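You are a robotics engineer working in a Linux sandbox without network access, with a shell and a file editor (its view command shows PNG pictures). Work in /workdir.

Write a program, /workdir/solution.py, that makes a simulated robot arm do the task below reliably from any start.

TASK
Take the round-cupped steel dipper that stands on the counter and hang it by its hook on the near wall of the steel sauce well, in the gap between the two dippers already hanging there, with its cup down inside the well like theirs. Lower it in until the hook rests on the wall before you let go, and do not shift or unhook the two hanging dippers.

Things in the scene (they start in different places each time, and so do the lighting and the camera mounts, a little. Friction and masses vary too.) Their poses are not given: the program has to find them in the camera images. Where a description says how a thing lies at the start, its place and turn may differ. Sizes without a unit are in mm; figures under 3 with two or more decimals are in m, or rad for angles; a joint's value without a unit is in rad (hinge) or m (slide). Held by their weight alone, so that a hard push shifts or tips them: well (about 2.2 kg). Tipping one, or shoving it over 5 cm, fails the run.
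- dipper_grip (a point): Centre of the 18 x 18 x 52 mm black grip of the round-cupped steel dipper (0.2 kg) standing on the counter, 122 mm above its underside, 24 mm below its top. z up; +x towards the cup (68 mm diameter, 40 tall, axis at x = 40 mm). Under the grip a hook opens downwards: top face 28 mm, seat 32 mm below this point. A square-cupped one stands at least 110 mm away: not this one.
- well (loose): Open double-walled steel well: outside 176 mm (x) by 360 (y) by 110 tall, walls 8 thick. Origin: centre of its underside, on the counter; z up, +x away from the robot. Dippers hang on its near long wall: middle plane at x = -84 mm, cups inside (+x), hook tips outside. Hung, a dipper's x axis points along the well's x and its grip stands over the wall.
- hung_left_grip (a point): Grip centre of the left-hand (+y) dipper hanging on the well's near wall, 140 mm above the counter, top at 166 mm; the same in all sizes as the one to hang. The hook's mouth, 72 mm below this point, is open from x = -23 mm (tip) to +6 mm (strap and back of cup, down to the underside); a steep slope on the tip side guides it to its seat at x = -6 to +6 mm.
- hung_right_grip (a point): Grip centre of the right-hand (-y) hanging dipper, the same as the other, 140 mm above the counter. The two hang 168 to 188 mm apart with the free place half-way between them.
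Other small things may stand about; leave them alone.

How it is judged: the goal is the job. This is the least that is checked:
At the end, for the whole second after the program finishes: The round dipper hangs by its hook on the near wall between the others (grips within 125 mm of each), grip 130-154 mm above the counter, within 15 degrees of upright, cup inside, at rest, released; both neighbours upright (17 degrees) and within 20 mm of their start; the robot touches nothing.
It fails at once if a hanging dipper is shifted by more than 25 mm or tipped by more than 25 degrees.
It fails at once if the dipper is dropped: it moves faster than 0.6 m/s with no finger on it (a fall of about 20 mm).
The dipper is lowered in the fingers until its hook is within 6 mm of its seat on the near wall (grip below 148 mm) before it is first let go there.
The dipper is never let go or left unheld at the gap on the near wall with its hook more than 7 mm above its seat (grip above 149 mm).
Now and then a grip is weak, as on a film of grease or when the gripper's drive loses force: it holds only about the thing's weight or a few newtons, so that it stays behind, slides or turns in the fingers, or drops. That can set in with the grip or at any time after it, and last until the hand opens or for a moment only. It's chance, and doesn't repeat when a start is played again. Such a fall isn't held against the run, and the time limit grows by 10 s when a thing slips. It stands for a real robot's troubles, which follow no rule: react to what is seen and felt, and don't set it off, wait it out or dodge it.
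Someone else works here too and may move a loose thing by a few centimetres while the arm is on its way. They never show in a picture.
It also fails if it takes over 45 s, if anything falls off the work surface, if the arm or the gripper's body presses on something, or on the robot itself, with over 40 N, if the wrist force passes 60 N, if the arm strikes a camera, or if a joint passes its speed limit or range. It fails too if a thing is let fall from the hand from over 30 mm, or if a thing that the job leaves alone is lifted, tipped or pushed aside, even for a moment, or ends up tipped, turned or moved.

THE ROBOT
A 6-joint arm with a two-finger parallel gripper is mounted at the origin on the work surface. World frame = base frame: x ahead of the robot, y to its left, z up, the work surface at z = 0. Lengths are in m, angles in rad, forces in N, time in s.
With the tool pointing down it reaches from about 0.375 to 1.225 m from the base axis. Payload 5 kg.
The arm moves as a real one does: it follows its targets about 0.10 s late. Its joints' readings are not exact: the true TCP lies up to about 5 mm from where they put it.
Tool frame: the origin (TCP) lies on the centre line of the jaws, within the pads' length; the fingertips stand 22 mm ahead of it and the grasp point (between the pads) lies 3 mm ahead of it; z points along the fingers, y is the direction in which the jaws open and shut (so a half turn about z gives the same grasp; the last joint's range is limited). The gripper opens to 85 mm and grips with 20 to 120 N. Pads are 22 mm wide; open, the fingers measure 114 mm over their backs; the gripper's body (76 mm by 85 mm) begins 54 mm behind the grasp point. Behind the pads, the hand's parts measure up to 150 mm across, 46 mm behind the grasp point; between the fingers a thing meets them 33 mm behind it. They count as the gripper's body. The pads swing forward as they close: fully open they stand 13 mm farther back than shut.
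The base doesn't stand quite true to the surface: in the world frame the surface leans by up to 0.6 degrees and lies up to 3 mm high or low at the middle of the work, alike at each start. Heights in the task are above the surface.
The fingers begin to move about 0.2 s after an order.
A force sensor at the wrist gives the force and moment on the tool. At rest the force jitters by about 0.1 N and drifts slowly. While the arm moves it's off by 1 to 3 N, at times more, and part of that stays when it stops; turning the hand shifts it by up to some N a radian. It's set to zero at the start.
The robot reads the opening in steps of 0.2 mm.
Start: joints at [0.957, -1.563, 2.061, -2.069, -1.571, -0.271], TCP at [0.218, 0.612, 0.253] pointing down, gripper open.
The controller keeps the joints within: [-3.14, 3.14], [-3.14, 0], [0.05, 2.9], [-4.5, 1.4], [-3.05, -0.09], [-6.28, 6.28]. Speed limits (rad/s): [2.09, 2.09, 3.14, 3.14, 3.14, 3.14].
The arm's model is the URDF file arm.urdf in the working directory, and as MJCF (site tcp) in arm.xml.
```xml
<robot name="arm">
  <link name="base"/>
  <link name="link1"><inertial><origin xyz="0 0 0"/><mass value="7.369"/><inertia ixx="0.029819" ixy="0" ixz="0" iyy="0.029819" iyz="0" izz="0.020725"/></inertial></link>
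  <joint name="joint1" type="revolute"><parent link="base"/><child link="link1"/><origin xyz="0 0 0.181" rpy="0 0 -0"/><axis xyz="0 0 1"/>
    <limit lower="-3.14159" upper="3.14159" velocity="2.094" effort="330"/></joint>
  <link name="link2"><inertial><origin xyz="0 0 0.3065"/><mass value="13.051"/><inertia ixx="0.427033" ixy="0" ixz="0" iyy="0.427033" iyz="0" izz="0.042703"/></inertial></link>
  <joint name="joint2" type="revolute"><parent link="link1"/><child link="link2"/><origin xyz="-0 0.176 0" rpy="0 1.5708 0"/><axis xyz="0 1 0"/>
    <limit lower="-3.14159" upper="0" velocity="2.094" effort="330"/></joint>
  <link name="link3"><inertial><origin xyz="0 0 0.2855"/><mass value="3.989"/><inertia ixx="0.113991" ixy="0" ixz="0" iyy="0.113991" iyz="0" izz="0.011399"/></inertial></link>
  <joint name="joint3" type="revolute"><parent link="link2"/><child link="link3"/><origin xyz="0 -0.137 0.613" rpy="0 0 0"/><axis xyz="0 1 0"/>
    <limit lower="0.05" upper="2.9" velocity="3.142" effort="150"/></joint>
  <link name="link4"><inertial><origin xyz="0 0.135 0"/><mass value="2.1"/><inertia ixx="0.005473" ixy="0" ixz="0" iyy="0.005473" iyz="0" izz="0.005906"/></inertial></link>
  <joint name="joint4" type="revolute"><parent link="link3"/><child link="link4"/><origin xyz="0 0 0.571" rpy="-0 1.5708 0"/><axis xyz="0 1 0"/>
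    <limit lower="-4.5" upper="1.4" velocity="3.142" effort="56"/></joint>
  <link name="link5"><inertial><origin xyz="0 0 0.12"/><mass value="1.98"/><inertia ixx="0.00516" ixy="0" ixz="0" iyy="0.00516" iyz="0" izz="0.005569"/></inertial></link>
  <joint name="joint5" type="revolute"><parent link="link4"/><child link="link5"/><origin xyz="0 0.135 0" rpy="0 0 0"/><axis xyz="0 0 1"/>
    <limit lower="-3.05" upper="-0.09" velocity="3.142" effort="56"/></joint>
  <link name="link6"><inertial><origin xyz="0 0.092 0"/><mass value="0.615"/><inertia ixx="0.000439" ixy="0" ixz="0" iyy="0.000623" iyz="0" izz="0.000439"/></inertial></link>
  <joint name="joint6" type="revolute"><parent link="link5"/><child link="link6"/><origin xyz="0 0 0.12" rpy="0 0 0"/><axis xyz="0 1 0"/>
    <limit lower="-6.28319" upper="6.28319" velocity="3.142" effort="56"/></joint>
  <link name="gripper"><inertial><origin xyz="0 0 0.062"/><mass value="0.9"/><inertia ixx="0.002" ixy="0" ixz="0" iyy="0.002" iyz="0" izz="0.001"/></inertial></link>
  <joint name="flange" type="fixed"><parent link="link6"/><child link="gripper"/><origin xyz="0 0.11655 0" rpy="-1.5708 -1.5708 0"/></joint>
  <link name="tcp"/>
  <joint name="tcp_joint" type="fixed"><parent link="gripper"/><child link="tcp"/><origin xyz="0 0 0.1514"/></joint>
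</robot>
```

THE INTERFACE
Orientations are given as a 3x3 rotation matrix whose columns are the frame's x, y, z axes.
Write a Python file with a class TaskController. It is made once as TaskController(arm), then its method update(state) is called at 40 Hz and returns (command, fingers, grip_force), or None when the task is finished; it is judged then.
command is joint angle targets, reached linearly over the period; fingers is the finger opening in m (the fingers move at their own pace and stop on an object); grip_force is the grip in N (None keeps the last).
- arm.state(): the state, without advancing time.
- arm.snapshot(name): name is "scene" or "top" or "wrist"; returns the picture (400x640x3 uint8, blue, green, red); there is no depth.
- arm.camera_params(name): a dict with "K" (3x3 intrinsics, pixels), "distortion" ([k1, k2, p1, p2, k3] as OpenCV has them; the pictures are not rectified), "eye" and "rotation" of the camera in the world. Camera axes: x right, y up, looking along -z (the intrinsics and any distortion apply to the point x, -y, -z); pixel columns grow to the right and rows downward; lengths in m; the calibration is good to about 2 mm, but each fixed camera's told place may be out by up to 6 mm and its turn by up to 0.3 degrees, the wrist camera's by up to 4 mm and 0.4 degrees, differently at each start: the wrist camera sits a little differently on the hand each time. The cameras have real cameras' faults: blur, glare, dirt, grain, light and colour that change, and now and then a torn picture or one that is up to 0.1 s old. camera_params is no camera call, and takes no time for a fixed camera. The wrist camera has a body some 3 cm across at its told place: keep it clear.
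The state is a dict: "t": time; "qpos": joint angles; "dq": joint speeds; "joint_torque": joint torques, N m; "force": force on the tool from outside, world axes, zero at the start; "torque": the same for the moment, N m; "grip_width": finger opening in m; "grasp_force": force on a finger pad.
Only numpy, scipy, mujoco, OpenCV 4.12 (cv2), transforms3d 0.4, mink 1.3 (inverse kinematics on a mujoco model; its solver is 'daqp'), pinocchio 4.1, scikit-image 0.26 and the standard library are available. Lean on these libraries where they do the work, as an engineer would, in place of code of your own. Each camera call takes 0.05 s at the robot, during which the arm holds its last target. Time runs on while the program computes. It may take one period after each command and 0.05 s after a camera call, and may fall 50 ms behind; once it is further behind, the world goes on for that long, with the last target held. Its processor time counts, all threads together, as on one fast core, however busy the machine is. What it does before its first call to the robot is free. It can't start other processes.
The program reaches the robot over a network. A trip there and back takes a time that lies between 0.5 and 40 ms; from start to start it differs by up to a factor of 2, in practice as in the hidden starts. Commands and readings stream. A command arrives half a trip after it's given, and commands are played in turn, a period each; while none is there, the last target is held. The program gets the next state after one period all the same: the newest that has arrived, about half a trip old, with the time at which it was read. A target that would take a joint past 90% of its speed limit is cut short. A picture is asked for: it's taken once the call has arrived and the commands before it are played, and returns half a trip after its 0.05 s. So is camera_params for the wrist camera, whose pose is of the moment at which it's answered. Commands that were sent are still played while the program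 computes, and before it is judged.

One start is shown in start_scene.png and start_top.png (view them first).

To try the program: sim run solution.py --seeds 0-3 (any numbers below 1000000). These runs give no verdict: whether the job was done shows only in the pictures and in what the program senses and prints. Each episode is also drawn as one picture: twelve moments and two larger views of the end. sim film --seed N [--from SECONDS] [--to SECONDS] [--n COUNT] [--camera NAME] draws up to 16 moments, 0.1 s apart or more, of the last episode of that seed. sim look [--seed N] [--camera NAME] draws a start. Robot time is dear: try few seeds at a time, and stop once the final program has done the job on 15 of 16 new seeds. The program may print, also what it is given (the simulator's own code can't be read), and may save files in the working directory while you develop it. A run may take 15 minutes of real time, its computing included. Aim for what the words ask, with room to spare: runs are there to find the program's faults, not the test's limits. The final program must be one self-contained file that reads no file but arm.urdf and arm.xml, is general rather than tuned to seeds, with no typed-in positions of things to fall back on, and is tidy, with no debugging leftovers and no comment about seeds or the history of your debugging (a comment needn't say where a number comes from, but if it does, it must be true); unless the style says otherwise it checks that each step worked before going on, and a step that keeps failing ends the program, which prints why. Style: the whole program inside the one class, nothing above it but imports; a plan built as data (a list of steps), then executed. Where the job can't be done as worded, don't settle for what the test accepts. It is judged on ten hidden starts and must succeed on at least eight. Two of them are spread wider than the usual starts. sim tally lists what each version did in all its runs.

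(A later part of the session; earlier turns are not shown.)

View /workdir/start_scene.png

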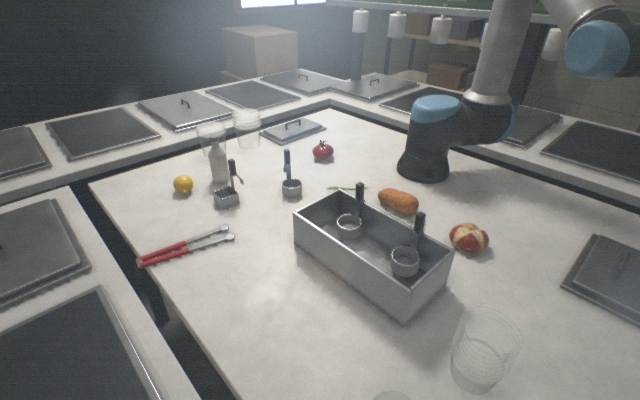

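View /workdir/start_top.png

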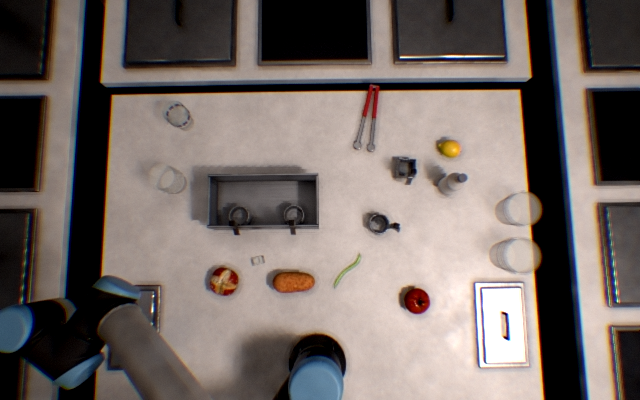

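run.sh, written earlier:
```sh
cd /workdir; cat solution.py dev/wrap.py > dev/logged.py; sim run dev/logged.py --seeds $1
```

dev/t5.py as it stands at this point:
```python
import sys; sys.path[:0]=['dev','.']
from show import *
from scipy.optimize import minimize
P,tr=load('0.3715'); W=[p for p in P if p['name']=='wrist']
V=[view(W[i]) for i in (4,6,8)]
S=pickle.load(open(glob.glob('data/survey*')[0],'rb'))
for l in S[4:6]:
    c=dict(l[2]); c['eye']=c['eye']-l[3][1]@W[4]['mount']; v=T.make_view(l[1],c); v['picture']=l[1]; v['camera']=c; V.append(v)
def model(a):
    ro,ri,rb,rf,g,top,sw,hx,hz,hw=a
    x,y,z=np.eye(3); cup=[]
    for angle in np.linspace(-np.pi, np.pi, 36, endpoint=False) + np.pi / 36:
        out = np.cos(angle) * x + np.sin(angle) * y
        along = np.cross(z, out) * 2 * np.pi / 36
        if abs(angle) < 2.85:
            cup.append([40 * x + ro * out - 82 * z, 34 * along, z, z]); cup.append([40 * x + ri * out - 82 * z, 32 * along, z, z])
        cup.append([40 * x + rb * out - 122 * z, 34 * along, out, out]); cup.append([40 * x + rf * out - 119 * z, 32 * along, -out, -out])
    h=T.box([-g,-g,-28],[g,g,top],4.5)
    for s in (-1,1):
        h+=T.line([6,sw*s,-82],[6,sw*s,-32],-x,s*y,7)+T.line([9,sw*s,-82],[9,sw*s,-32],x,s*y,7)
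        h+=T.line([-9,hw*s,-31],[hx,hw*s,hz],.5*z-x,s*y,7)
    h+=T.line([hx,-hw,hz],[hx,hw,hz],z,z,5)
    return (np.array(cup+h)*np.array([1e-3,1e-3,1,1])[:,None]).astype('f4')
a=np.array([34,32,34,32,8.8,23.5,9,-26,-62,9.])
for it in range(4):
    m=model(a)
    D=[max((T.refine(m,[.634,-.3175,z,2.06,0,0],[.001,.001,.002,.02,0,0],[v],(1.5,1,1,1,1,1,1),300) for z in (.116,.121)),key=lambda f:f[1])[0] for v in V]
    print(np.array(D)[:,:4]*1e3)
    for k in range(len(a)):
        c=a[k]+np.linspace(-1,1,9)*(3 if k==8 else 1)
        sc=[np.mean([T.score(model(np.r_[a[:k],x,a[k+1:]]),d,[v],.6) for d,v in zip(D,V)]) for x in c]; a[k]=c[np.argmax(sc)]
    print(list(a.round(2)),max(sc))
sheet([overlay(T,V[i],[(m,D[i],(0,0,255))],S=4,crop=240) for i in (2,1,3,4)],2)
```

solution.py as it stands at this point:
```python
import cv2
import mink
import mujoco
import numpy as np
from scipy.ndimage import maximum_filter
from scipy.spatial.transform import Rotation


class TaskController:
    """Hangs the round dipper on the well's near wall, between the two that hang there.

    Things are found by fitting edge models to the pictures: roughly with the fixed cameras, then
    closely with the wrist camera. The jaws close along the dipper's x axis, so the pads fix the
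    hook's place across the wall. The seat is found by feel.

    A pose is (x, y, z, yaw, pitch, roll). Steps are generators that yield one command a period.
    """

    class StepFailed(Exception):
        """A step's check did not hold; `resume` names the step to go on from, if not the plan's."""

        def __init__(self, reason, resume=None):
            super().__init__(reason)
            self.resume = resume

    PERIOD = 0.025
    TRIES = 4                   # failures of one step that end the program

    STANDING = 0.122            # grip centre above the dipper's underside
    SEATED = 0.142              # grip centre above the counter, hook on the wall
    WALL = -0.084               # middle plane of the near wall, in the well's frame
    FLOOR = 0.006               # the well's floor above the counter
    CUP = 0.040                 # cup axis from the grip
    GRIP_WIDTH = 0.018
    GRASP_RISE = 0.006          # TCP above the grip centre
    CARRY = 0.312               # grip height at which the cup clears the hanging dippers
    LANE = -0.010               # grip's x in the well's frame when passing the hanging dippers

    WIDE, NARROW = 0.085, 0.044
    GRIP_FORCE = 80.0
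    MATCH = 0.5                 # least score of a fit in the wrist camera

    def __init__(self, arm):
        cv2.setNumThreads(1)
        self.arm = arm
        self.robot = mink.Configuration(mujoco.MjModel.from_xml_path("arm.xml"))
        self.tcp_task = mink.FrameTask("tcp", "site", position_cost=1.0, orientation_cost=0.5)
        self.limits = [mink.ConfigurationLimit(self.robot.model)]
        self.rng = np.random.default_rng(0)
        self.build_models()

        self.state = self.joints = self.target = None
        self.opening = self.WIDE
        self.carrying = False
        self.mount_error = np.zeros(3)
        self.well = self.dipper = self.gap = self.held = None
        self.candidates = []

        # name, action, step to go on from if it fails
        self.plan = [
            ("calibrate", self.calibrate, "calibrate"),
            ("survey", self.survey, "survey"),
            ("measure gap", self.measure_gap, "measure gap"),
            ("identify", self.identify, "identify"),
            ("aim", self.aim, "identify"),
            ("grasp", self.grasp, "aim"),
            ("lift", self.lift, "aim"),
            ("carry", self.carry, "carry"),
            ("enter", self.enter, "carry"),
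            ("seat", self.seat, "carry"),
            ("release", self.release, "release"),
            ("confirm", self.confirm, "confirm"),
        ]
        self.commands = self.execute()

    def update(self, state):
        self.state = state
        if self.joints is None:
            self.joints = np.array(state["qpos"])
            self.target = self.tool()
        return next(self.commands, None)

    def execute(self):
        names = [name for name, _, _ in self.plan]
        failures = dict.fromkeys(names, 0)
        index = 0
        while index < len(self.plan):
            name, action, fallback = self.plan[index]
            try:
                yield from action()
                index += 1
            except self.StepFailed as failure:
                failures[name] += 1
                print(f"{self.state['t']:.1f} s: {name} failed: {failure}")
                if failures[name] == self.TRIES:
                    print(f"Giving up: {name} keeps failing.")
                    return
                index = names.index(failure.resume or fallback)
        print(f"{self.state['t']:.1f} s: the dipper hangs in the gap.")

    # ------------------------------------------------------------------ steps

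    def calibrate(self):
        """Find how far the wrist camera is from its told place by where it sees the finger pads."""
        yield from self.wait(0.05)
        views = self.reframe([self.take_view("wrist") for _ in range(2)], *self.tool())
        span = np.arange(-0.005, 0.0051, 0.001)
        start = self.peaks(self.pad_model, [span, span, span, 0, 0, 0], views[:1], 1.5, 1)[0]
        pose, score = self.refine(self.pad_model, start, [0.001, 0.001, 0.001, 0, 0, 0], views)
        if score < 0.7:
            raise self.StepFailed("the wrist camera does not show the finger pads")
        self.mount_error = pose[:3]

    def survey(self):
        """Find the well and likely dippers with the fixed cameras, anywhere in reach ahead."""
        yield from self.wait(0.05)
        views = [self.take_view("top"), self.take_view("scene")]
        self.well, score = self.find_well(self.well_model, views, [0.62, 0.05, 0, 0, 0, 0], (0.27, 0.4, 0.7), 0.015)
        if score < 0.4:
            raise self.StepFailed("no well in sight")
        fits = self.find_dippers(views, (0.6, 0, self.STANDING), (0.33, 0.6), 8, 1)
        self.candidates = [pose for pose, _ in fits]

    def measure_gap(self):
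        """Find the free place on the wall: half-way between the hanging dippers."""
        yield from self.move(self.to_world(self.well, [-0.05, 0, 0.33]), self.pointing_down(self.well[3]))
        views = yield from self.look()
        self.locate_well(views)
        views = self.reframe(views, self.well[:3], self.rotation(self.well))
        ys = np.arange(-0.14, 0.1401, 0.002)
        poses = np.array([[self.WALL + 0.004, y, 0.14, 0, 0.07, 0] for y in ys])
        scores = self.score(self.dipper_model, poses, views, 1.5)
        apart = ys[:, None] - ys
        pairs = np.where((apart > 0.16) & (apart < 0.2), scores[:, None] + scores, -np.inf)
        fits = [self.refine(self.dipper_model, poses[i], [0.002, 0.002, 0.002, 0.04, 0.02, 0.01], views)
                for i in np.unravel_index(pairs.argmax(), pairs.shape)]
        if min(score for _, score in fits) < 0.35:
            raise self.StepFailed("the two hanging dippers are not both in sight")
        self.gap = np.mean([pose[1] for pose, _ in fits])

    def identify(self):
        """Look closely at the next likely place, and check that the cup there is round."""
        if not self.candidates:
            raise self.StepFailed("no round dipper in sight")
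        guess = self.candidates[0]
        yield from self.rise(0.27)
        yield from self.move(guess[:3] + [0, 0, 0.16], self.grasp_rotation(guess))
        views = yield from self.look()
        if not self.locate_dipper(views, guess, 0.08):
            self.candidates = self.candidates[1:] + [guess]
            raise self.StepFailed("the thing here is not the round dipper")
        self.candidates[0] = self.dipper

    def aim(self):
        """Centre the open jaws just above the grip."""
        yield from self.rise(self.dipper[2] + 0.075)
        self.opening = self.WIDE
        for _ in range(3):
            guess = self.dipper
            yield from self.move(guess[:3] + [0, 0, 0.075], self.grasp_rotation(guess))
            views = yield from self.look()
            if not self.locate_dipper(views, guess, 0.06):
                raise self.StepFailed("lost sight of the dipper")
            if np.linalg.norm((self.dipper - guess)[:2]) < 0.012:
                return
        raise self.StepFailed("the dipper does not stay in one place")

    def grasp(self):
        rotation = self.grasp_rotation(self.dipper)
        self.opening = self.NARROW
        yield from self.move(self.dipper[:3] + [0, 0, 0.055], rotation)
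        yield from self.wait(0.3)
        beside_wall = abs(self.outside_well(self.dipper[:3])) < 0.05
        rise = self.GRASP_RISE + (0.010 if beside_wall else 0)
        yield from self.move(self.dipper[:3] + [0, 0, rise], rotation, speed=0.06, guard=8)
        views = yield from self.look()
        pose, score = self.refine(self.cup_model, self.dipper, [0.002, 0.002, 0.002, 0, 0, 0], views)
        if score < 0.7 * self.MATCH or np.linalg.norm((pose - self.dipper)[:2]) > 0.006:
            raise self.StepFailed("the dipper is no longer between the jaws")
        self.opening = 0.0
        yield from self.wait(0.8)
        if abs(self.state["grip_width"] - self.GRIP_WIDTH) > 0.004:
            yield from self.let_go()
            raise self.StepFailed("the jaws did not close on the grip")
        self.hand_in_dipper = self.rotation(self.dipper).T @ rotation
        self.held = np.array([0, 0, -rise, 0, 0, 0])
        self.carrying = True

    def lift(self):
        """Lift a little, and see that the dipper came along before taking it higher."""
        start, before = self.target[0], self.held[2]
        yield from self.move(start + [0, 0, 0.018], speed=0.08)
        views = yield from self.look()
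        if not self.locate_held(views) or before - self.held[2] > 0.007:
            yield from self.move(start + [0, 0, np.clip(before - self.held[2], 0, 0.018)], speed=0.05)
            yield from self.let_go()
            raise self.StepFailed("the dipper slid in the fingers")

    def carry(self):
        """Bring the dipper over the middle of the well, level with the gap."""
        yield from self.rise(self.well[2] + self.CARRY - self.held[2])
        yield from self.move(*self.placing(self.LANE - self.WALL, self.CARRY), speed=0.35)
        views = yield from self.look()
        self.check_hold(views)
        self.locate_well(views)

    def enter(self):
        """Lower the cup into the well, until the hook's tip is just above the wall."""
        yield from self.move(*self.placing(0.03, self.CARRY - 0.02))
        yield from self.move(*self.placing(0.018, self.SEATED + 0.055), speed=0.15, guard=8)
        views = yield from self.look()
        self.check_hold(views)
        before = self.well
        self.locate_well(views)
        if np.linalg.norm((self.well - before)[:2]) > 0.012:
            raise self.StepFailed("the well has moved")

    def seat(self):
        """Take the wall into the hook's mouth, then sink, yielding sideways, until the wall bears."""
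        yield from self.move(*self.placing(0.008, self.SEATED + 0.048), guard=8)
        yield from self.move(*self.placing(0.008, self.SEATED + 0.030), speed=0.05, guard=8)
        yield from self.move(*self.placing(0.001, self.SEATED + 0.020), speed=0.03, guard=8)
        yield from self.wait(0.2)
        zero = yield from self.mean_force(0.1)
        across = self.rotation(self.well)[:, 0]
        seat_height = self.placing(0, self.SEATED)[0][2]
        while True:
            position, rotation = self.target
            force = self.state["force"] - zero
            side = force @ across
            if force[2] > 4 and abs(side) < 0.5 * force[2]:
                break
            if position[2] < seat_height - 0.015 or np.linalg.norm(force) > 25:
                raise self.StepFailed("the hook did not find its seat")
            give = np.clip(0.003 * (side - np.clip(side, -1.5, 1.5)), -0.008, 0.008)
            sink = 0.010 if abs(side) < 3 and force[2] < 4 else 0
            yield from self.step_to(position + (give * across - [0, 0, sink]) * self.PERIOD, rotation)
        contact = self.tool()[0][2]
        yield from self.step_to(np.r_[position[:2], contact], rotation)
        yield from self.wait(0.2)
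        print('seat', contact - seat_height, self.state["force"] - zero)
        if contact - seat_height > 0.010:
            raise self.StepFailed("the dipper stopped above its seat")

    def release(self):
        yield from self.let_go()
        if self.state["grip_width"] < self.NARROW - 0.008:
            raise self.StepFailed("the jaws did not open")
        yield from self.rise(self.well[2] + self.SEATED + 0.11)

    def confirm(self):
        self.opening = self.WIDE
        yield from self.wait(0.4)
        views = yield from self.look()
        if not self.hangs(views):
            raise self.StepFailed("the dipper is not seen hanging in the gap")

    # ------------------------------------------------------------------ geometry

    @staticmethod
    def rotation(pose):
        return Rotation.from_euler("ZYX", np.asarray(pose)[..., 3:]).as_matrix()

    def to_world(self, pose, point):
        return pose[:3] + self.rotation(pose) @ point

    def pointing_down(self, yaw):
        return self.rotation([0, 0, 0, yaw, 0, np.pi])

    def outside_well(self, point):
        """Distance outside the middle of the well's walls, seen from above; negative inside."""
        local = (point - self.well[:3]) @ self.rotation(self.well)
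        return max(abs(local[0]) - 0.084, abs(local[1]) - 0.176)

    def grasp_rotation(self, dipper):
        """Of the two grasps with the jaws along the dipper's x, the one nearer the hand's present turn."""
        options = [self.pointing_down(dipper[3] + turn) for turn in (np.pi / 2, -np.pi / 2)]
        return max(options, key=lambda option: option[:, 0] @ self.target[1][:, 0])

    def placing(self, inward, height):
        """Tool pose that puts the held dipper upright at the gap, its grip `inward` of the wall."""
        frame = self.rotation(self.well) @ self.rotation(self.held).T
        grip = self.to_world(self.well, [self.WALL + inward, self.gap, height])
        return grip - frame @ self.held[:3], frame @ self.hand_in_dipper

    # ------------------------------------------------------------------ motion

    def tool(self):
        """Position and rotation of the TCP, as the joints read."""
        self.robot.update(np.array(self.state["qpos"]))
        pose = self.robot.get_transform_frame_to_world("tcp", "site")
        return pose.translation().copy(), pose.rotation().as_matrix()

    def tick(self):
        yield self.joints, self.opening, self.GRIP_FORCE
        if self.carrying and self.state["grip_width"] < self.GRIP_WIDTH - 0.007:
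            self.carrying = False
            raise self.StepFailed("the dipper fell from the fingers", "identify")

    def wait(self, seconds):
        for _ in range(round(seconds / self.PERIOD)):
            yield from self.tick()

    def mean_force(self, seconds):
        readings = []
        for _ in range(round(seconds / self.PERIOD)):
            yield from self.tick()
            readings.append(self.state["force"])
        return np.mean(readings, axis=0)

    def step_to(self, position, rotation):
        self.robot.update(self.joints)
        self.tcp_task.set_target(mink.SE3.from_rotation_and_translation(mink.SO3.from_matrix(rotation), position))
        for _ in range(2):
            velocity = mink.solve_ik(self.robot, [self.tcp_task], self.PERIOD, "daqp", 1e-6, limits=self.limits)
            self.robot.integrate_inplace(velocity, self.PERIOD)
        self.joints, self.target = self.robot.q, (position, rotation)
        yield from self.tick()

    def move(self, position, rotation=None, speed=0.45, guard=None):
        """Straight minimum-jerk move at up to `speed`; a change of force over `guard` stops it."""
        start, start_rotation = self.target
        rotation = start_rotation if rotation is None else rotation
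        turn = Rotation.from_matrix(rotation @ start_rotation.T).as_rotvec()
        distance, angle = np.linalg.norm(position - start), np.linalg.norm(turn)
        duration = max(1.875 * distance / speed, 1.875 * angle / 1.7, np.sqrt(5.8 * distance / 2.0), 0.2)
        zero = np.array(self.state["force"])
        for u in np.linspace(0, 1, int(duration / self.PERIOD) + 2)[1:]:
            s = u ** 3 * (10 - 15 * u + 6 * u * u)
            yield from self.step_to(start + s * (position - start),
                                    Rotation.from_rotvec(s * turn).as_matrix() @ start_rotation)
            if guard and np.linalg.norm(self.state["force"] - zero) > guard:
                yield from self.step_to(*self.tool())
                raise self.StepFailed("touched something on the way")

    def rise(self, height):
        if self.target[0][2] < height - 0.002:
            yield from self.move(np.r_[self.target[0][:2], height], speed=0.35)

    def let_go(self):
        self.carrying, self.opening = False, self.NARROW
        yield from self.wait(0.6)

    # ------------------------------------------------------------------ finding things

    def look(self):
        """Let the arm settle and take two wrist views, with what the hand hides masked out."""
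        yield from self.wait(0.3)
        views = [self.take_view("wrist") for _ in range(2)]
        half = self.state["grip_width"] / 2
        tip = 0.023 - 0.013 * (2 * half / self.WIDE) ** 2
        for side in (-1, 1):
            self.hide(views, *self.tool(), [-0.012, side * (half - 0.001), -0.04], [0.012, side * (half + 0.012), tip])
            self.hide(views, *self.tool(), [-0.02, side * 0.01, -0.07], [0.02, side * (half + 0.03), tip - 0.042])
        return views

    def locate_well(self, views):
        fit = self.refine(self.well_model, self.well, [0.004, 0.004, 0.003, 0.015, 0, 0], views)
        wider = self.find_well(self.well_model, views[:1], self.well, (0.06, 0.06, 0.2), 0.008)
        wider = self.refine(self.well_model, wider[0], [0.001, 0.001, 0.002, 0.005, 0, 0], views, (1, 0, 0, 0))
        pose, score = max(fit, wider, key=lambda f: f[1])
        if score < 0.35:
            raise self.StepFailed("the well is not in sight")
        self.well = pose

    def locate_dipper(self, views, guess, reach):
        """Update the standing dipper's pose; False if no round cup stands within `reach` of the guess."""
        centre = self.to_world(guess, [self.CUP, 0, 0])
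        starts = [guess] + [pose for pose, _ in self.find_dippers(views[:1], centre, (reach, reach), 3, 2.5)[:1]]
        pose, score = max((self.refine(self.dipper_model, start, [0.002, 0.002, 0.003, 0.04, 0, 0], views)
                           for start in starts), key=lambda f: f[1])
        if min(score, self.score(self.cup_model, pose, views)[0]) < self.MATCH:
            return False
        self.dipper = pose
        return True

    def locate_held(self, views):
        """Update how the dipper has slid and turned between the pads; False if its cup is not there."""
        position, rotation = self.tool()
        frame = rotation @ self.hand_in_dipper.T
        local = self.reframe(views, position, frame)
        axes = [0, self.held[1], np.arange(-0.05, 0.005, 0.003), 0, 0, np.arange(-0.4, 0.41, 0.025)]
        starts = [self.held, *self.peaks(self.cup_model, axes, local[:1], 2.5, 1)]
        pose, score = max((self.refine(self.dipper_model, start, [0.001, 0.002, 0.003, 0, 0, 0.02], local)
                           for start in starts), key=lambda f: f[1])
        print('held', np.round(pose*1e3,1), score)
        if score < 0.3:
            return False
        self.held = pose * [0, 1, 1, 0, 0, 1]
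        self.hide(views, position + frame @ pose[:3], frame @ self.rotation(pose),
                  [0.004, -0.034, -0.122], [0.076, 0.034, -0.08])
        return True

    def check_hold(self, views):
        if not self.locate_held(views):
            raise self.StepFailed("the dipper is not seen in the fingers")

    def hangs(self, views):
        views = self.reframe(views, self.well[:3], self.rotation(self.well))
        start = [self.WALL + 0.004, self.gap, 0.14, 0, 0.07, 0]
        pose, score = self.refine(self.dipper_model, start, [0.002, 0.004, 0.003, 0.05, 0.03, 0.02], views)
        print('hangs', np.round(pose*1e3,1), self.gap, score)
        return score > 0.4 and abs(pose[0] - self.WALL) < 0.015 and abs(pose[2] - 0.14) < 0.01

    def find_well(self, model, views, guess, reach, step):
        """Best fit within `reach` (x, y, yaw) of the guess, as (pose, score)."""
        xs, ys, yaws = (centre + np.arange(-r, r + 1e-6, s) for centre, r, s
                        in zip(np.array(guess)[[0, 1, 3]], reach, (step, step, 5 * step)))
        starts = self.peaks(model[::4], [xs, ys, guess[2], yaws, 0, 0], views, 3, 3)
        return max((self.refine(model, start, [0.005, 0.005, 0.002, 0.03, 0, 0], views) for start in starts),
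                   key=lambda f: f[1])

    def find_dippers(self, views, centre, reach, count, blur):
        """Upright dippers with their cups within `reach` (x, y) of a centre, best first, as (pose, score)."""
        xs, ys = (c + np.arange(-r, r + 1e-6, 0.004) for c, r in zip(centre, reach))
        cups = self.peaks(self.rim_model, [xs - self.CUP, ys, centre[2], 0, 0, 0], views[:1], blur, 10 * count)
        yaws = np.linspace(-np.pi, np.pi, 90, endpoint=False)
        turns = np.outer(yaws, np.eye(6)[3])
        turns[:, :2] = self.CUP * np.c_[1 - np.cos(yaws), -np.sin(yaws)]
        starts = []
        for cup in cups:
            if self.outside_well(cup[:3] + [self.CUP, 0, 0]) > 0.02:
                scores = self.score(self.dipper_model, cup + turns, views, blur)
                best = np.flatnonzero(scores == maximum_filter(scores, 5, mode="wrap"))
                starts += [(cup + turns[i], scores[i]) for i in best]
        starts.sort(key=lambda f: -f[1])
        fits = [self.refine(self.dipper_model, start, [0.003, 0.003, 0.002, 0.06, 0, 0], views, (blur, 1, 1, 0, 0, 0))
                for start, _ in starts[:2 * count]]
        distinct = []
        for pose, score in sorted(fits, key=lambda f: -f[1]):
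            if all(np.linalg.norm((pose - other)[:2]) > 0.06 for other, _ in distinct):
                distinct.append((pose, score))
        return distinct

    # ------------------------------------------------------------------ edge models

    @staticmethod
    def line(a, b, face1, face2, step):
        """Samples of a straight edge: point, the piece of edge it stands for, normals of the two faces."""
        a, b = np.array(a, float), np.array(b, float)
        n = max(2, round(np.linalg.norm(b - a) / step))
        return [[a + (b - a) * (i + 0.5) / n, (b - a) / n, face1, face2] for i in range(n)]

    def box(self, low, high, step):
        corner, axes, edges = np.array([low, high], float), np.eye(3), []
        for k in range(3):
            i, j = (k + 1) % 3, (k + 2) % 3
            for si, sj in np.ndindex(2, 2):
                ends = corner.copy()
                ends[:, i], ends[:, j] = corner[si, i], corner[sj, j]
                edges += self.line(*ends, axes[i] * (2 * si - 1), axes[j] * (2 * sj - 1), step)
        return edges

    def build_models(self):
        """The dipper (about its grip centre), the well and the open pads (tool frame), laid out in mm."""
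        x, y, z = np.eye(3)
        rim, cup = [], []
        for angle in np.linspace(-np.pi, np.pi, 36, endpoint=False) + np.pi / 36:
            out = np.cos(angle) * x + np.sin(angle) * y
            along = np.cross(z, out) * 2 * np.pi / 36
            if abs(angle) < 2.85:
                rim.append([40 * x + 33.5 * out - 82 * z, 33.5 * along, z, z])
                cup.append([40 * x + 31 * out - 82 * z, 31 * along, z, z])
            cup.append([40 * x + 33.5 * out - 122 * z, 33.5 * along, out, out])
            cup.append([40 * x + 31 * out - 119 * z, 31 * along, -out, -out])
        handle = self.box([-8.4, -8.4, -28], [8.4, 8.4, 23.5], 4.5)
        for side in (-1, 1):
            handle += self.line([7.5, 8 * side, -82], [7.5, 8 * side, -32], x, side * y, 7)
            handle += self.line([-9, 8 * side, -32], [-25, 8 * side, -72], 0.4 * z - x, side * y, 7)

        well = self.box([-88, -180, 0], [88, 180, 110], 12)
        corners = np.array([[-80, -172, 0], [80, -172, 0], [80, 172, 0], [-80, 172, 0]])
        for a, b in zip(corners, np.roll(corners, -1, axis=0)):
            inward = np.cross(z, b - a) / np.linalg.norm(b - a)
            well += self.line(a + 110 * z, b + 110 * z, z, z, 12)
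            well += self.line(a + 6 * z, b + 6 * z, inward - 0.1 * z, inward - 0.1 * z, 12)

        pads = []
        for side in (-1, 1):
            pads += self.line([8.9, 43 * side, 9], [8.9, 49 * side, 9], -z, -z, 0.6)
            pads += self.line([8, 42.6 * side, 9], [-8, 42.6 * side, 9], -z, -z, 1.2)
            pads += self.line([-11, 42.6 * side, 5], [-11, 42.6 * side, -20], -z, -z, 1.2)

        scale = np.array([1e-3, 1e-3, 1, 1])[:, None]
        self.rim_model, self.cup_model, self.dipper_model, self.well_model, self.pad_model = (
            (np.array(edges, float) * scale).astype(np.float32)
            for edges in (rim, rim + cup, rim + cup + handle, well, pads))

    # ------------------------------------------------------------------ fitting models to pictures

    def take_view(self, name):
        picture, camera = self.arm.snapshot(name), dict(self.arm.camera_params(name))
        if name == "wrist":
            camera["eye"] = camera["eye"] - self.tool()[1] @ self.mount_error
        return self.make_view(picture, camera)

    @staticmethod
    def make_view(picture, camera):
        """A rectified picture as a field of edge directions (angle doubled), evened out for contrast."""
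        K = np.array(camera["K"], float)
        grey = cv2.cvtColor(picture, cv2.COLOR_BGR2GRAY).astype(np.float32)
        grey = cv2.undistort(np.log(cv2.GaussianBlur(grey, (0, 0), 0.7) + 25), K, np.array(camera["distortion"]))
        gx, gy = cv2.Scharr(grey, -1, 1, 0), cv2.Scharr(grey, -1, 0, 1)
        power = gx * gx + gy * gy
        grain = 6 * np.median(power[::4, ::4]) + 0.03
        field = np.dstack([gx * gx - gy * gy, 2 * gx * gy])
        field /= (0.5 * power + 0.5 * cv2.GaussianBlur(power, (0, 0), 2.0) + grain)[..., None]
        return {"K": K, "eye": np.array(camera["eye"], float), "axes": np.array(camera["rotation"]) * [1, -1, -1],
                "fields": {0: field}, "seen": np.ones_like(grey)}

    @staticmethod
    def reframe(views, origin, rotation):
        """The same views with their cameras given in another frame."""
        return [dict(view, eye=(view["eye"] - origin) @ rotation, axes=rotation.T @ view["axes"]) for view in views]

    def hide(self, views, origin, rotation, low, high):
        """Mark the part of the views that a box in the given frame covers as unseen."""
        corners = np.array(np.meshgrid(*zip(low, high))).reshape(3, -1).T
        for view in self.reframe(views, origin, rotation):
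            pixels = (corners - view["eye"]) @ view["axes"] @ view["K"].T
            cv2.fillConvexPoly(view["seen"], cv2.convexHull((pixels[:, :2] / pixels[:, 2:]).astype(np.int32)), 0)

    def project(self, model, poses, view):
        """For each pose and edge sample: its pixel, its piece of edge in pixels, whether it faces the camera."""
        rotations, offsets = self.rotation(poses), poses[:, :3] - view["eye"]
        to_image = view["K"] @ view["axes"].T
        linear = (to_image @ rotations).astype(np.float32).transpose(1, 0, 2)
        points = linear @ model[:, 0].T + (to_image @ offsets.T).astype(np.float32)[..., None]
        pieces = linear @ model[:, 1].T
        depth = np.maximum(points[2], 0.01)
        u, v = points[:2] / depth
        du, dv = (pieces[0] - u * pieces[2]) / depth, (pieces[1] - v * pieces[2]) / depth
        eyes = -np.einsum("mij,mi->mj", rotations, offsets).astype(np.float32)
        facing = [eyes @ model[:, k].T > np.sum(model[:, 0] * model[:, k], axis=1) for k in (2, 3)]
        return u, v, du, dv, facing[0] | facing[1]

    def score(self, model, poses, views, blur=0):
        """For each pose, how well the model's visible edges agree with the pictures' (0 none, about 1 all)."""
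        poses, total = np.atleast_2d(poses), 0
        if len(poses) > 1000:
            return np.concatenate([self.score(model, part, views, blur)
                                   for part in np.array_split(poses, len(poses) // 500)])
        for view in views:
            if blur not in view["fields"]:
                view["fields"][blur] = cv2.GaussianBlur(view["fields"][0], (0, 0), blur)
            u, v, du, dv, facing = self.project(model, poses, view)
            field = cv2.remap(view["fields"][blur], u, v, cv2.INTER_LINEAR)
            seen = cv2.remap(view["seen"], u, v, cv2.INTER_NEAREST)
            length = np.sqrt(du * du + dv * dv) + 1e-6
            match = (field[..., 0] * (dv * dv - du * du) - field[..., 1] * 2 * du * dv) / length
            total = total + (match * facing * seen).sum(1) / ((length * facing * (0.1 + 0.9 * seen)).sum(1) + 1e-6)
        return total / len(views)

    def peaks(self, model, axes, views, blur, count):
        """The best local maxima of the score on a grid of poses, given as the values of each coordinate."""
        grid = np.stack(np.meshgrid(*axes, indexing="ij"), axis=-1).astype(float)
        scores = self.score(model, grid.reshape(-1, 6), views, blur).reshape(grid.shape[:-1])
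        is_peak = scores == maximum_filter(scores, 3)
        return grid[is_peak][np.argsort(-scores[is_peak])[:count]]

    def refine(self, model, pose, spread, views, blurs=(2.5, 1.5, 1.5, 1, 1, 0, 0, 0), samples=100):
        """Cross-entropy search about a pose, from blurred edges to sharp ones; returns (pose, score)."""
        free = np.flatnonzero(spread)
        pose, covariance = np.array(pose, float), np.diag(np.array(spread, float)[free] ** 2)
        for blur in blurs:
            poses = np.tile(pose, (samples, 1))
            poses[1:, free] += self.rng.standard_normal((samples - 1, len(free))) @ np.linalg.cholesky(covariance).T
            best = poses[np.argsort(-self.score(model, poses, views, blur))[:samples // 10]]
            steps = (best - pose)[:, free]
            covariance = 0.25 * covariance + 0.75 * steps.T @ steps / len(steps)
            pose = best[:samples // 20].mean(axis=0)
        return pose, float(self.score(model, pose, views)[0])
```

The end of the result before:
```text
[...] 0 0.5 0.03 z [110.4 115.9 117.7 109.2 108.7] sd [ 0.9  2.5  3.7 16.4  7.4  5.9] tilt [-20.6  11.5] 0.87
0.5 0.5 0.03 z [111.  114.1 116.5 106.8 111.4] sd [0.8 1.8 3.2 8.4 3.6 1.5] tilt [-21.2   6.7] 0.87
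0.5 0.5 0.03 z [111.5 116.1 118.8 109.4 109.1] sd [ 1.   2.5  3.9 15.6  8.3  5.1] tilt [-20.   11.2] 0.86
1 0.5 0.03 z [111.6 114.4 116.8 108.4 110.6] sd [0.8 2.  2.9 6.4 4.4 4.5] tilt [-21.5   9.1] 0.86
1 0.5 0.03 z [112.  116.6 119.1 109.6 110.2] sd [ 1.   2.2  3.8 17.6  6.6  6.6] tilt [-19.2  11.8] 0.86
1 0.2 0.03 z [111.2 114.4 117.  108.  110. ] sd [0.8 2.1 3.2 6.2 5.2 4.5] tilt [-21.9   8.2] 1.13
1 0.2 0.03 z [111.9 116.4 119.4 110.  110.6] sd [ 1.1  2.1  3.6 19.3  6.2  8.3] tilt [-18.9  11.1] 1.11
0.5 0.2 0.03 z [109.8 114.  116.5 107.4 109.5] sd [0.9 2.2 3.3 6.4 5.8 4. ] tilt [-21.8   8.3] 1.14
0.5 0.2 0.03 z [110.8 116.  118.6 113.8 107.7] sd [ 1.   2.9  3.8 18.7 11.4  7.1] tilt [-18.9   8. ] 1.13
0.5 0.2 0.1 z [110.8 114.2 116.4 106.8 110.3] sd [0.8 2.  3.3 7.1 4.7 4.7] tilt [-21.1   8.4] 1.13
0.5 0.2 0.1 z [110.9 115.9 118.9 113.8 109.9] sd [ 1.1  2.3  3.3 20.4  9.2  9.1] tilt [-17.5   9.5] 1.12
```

```bash
cd /workdir; python3 - <<'E'
s=open('solution.py').read()
s=s.replace('''        grey = cv2.cvtColor(picture, cv2.COLOR_BGR2GRAY).astype(np.float32)
        grey = cv2.undistort(np.log(cv2.GaussianBlur(grey, (0, 0), 0.7) + 25), K, np.array(camera["distortion"]))
''','''        grey = cv2.GaussianBlur(cv2.cvtColor(picture, cv2.COLOR_BGR2GRAY).astype(np.float32), (0, 0), 0.7)
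        grey = cv2.undistort(2 * np.sqrt((grey + 10) / (grey.mean() + 10)), K, np.array(camera["distortion"]))
''')
open('solution.py','w').write(s)
s=open('dev/t5.py').read()
s=s.replace("ro,ri,rb,rf,g,top,sw,hx,hz,hw=a","ro,ri,rb,rf,g,top,sw,hx,hz,hw,cx,rz,bz,gb=a").replace("40 * x","cx * x").replace("82 * z","rz * z").replace("122 * z","bz * z").replace("119 * z","(bz-3) * z").replace("[-g,-g,-28]","[-g,-g,gb]")
s=s.replace("[34,32,34,32,8.8,23.5,9,-26,-62,9.]","[33,30.5,33,31,8.4,22.5,8.5,-26,-60,8.5,40,82,122,-28]").replace("[.001,.001,.002,.02,0,0]","[.001,.001,0,.02,0.003,0.003]").replace("(.116,.121)","(.121,.121)").replace(":,:4]",":]").replace("list(a.round(2))","a").replace("range(4)","range(6)")
open('dev/t5.py','w').write(s)
E
OMP_NUM_THREADS=1 python3 dev/t5.py | tail -18
```

View /workdir/m.png

```text
[[ 635.  -316.9  121.  2048.1  -22.2   12.4]
 [ 635.7 -316.8  121.  2055.1  -19.8   11.8]
 [ 636.2 -316.8  121.  2051.9  -19.3   12.8]
 [ 634.8 -315.8  121.  2060.9  -13.5    5.3]
 [ 634.6 -316.9  121.  2032.5   -3.7   23.1]]
[ 31.   31.   33.2  30.8   8.2  22.2   7.8 -27.2 -59.2   8.   39.8  83.8 122.5 -27.2] 0.91683215
[[ 635.1 -316.9  121.  2049.8  -23.4   11.9]
 [ 635.7 -316.8  121.  2054.8  -20.5   11.9]
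 [ 636.2 -316.8  121.  2053.1  -20.    13.2]
 [ 634.8 -315.7  121.  2059.7  -13.8    7. ]
 [ 634.6 -316.8  121.  2058.7   -3.    13.9]]
[ 31.   31.   33.5  30.8   8.2  22.2   8.  -27.2 -59.2   8.   39.8  83.8 122.2 -27.2] 0.91769755
[[ 635.  -316.7  121.  2058.4  -20.4    8.6]
 [ 635.7 -316.8  121.  2062.6  -20.6    9.5]
 [ 636.3 -316.8  121.  2053.8  -20.3   14.1]
 [ 634.8 -315.7  121.  2060.3  -13.2    6.8]
 [ 634.6 -316.8  121.  2058.1   -1.9   14.5]]
[ 31.   31.   33.5  30.8   8.2  22.2   8.  -27.2 -59.2   8.   39.8  84.  122.5 -27.2] 0.91730726
```

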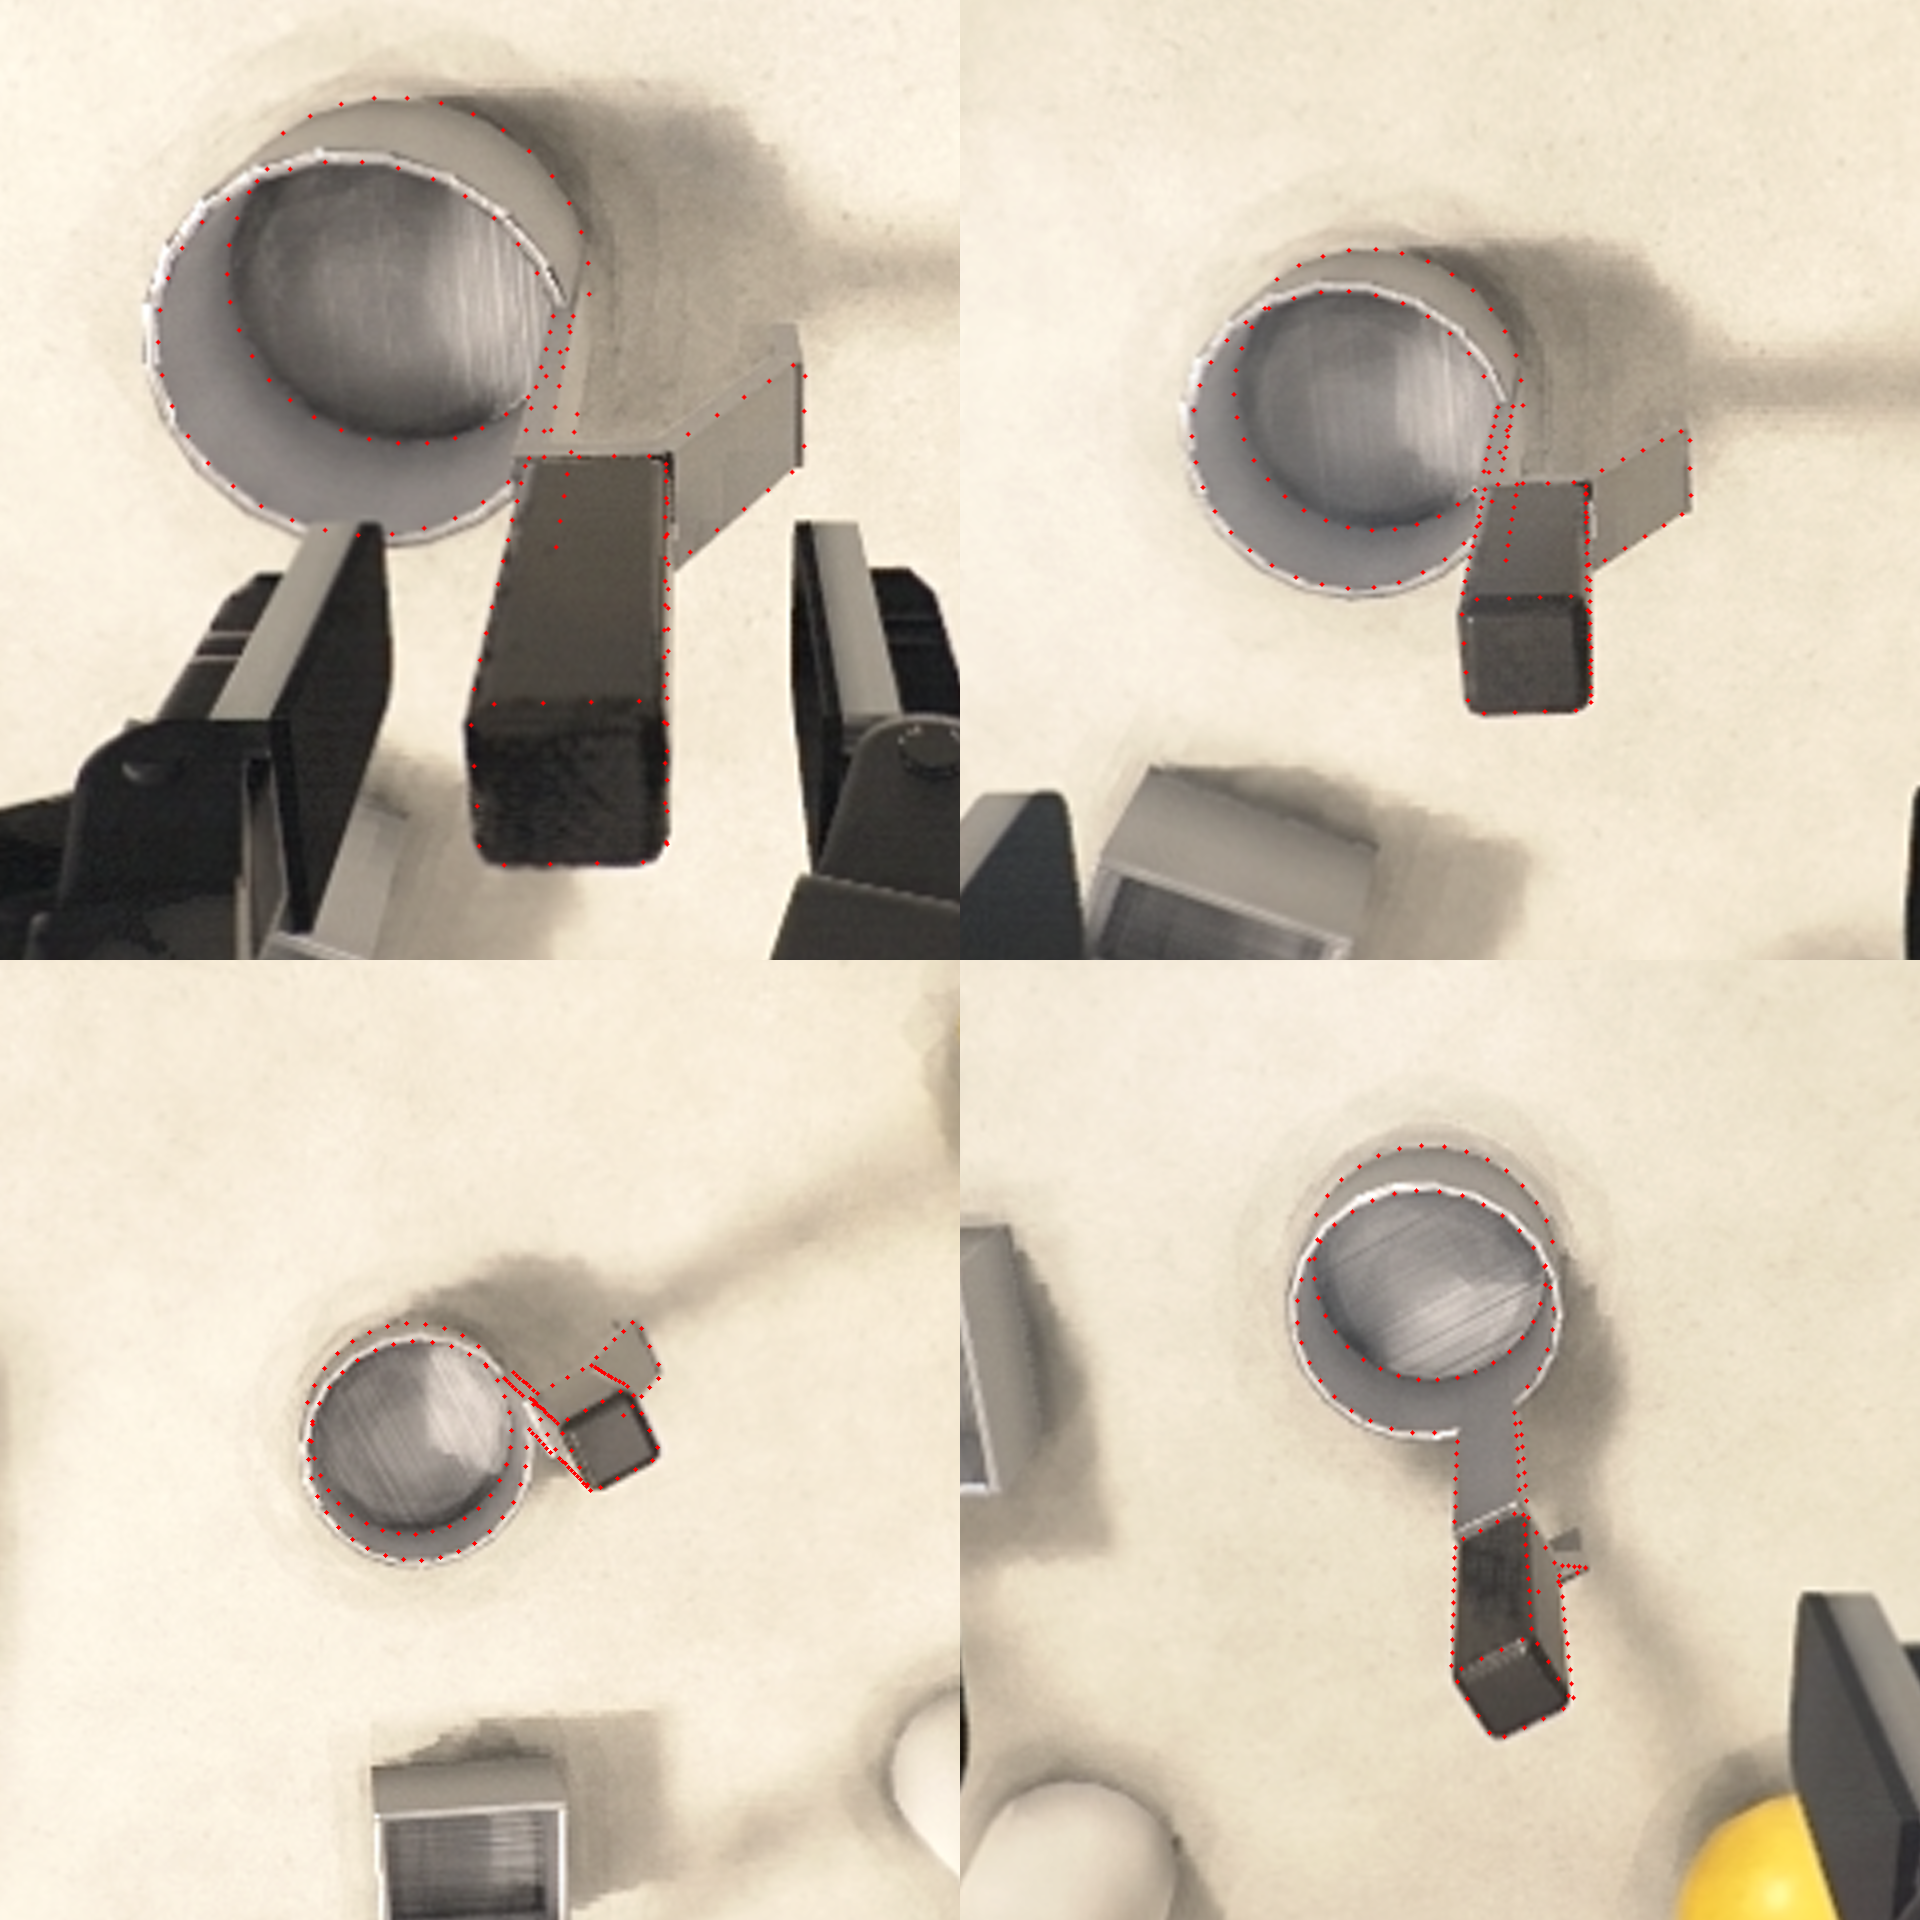

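```bash
cd /workdir; cat > dev/ed.py <<'E'
class Ed:
    def __init__(s): s.t=open('solution.py').read()
    def r(s,a,b):
        assert s.t.count(a)==1,(s.t.count(a),a); s.t=s.t.replace(a,b)
    def m(s,name,body):
        import re
        i=s.t.index('    def %s('%name); j=re.search(r'\n\n    (def |@|# ---)|\Z',s.t[i:]).start()+i
        s.t=s.t[:i]+body.strip('\n')+s.t[j:]
    def w(s): open('solution.py','w').write(s.t.rstrip('\n')+'\n')
E
cat > dev/e1.py <<'E'
from ed import Ed
e=Ed()
e.r('''                rim.append([40 * x + 33.5 * out - 82 * z, 33.5 * along, z, z])
                cup.append([40 * x + 31 * out - 82 * z, 31 * along, z, z])
''','''                rim.append([40 * x + 33.3 * out - 83 * z, 33.3 * along, z, z])
                cup.append([40 * x + 30.8 * out - 83 * z, 30.8 * along, z, z])
''')
e.r("[40 * x + 31 * out - 119 * z, 31 * along","[40 * x + 30.8 * out - 119 * z, 30.8 * along")
e.r("self.box([-8.4, -8.4, -28], [8.4, 8.4, 23.5], 4.5)","self.box([-8.2, -8.2, -27.5], [8.2, 8.2, 22.3], 4.5)")
e.r('''            handle += self.line([-9, 8 * side, -32], [-25, 8 * side, -72], 0.4 * z - x, side * y, 7)
''','''            handle += self.line([-9, 8 * side, -31], [-27, 8 * side, -59], 0.6 * z - x, side * y, 7)
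        handle += self.line([-27, -8, -59], [-27, 8, -59], z, z, 5)
''')
e.r("CARRY = 0.312 ","CARRY = 0.308 ")
e.r("        self.candidates = []\n","        self.candidates, self.neighbours = [], []\n        self.loaded_model = self.well_model\n")
e.r('''        self.gap = np.mean([pose[1] for pose, _ in fits])
''','''        self.neighbours = [pose for pose, _ in fits]
        print('neigh', np.array(self.neighbours)*1e3, [round(s,2) for _, s in fits])
        self.gap = np.mean(self.neighbours, axis=0)[1]
        parts = [self.well_model]
        for pose in self.neighbours:
            parts.append(self.dipper_model @ self.rotation(pose).T)
            parts[-1][:, 0] += pose[:3]
        self.loaded_model = np.concatenate(parts).astype(np.float32)
''')
e.m('locate_well','''
    def locate_well(self, views):
        """Update the well's pose; the hanging dippers, once measured, pin it along its length."""
        model = self.loaded_model
        wider, _ = self.find_well(self.well_model, views[:1], self.well, (0.064, 0.064, 0.24), 0.008)
        line = wider + np.outer(np.arange(-0.1, 0.1, 0.002), np.r_[self.rotation(wider)[:, 1], 0, 0, 0])
        starts = [self.well, line[self.score(model, line, views, 2.5).argmax()]]
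        pose, score = max((self.refine(model, start, [0.003, 0.003, 0.002, 0.01, 0, 0], views) for start in starts),
                          key=lambda f: f[1])
        print('well', round(score,2))
        if score < 0.35:
            raise self.StepFailed("the well is not in sight")
        self.well = pose
''')
e.m('carry','''
    def carry(self):
        """Bring the dipper over the middle of the well, in by its end so as to miss the hanging ones."""
        yield from self.rise(self.well[2] + self.CARRY - self.held[2])
        position, rotation = self.placing(self.LANE - self.WALL, self.CARRY)
        along = self.rotation(self.well)[:, 1]
        via = position + along * np.clip((self.target[0] - position) @ along, -0.3, 0.3)
        yield from self.move(position, rotation, speed=0.4, via=via)
        views = yield from self.look()
        self.check_hold(views)
        self.locate_well(views)
''')
e.m('move','''
    def move(self, position, rotation=None, speed=0.45, guard=None, via=None):
        """Minimum-jerk move, straight or curving towards `via`; a change of force over `guard` stops it."""
        start, start_rotation = self.target
        rotation = start_rotation if rotation is None else rotation
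        via = (start + position) / 2 if via is None else via
        turn = Rotation.from_matrix(rotation @ start_rotation.T).as_rotvec()
        distance, angle = np.linalg.norm(position - start), np.linalg.norm(turn)
        duration = max(1.875 * distance / speed, 1.875 * angle / 1.9, np.sqrt(5.8 * distance / 2.0), 0.2)
        zero = np.array(self.state["force"])
        for u in np.linspace(0, 1, int(duration / self.PERIOD) + 2)[1:]:
            s = u ** 3 * (10 - 15 * u + 6 * u * u)
            yield from self.step_to((1 - s) ** 2 * start + 2 * s * (1 - s) * via + s ** 2 * position,
                                    Rotation.from_rotvec(s * turn).as_matrix() @ start_rotation)
            if guard and np.linalg.norm(self.state["force"] - zero) > guard:
                yield from self.step_to(*self.tool())
                raise self.StepFailed("touched something on the way")
''')
e.r('''            if self.outside_well(cup[:3] + [self.CUP, 0, 0]) > 0.02:
''','''            if self.is_free(cup[:3] + [self.CUP, 0, 0]):
''')
e.r('''    def grasp_rotation(''','''    def is_free(self, cup):
        """Whether a cup at this place cannot be one of the two that hang in the well."""
        if not self.neighbours:
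            return self.outside_well(cup) > 0.02
        taken = [self.to_world(self.well, self.to_world(pose, [self.CUP, 0, -0.1])) for pose in self.neighbours]
        return all(np.linalg.norm((cup - other)[:2]) > 0.045 for other in taken)

    def grasp_rotation(''')
e.r('''            self.carrying = False
            raise''','''            self.carrying, self.opening = False, self.NARROW
            position, rotation = self.tool()
            jaws = rotation @ self.hand_in_dipper[0]
            self.candidates = [np.r_[position[:2], self.well[2] + self.STANDING, np.arctan2(jaws[1], jaws[0]), 0, 0]]
            raise''')
e.r('''        yield from self.rise(0.27)
''','''        yield from self.rise(0.27)
        self.opening = self.WIDE
''')
e.r('''        if min(score, self.score(self.cup_model, pose, views)[0]) < self.MATCH:
''','''        print('dip', round(score,2), round(self.score(self.cup_model, pose, views)[0],2))
        if min(score, self.score(self.cup_model, pose, views)[0]) < self.MATCH:
''')
e.w()
E
PYTHONPATH=dev python3 dev/e1.py; sh dev/run.sh 0-2
```

```text
seed 0: ran (24.97 s, 1.43 s of it while the program computed)
  peaks (forces smoothed over 0.04 s; joint_speed as a share of its limit): {'wrist_N': 7.76, 'joint_speed': 0.79}
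  printed:
    0.1 calibrate [-2.3  1.1 -1.3]
    0.2 survey [ 544.4  120.8    6.2 -195.8]
    well 0.75
    neigh [[-78.4 114.5 142.1  24.6  72.6  16.7]
     [-77.7 -72.4 142.5  53.   63.1  -4.3]] [0.75, 0.8]
    3.6 measure gap [ 541.1  122.2   -0.8 -201.8   21.1]
    dip 0.8 0.77
    6.2 identify [ 635.7 -316.5  124.5 2082.7]
    dip 0.78 0.71
    7.1 aim [ 636.4 -316.5  123.9 2092.7]
    10.6 grasp [17.1 78.1]
    held [ 1.6 -0.3 -8.5  0.   0.   7.2] 0.7958437204360962
    11.4 lift 
    held [ 0.6  0.6 -9.3  0.   0.   4.4] 0.6904426217079163
    well 0.68
    15.0 carry [ 543.4  121.1    1.1 -198.4]
    held [  0.9   1.1 -10.2   0.    0.    0.7] 0.6899546384811401
    well 0.71
    17.1 enter [ 542.7  121.2    0.5 -200.4]
    seat 3.664869051270281e-05 [0.7 0.1 3. ]
    21.7 seat 
    22.9 release 
    hangs [-78.7  20.  142.5  12.8  57.9  14.1] 0.02105164262316589 0.7801184058189392
    23.6 confirm 
    23.6 s: the dipper hangs in the gap.
    log 0.3715
seed 1: ran (26.48 s, 1.5 s of it while the program computed)
  peaks (forces smoothed over 0.04 s; joint_speed as a share of its limit): {'wrist_N': 7.15, 'joint_speed': 0.59}
  printed:
    0.1 calibrate [-2.  -2.9 -0.8]
    0.2 survey [632.7 256.1  -4.8 184. ]
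    well 0.8
    neigh [[ -79.6   68.4  141.2  -15.8   63.7   17.4]
     [ -80.4 -101.7  138.3   90.6   56.6  -17.2]] [0.8, 0.86]
    3.4 measure gap [631.4 256.    1.7 176.3 -16.7]
    dip 0.53 0.37
    6.0 s: identify failed: the thing here is not the round dipper
    dip 0.8 0.72
    7.1 identify [  494.6  -234.    122.2 -2814.7]
    dip 0.85 0.8
    8.1 aim [  494.9  -233.6   121.9 -2820.8]
    11.6 grasp [17.1 78.3]
    held [ 0.1 -0.8 -6.5  0.   0.   6.1] 0.8197407722473145
    12.3 lift 
    held [-0.  -0.5 -6.9  0.   0.   4.8] 0.6775115132331848
    well 0.7
    16.7 carry [632.5 256.9   1.9 174.7]
    held [ 0.1  0.1 -8.   0.   0.   1.2] 0.6734470129013062
    well 0.66
    18.8 enter [632.8 257.6  -0.2 171.7]
    seat 0.0020272630577442274 [0.7 0.6 3.4]
    23.2 seat 
    24.3 release 
    hangs [-80.1 -17.2 143.9 -13.3  59.3  13.6] -0.01667640291447378 0.7919961214065552
    25.0 confirm 
    25.0 s: the dipper hangs in the gap.
    log 0.3710
seed 2: ran (25.87 s, 1.47 s of it while the program computed)
  peaks (forces smoothed over 0.04 s; joint_speed as a share of its limit): {'wrist_N': 5.78, 'joint_speed': 0.6}; upsets: ['dipper was moved 19 mm at 8.5 s']
  printed:
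    0.1 calibrate [-3.2  0.3  0.5]
    0.2 survey [ 678.6  179.     6.5 -171. ]
    well 0.77
    neigh [[-78.7  98.1 140.7  16.   65.4   9.4]
     [-80.6 -83.8 138.1  67.4  51.8 -20. ]] [0.87, 0.69]
    3.7 measure gap [ 672.9  173.6    2.1 -171.1    7.1]
    dip 0.55 0.44
    6.2 s: identify failed: the thing here is not the round dipper
    dip 0.77 0.76
    7.9 identify [ 660.7  -71.2  120.9 -817.1]
    dip 0.83 0.9
    dip 0.84 0.88
    9.6 aim [ 654.6  -53.1  120.7 -815.9]
    13.1 grasp [17.1 78.3]
    held [-0.6  1.6 -3.5  0.   0.  -6.8] 0.8000115156173706
    13.9 lift 
    held [-0.2  0.5 -4.5  0.   0.   3.8] 0.6468887329101562
    well 0.65
    16.3 carry [ 674.4  173.9    3.3 -169.5]
    held [ -0.1   3.3  -0.7   0.    0.  -17.4] 0.695285975933075
    well 0.6
    18.4 enter [ 673.7  174.1    0.8 -170.4]
    seat 0.0049743779032814794 [ 0.4 -0.2  2.7]
    22.5 seat 
    23.7 release 
    hangs [-79.5   5.5 144.2   7.4  56.    2.9] 0.007141262080195283 0.7333588600158691
    24.4 confirm 
    24.4 s: the dipper hangs in the gap.
    log 0.3688
seed 0 drawn, picture: /workdir/pics/film_17_0.png
seed 1 drawn, picture: /workdir/pics/film_17_1.png
seed 2 drawn, picture: /workdir/pics/film_17_2.png
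3 run
```

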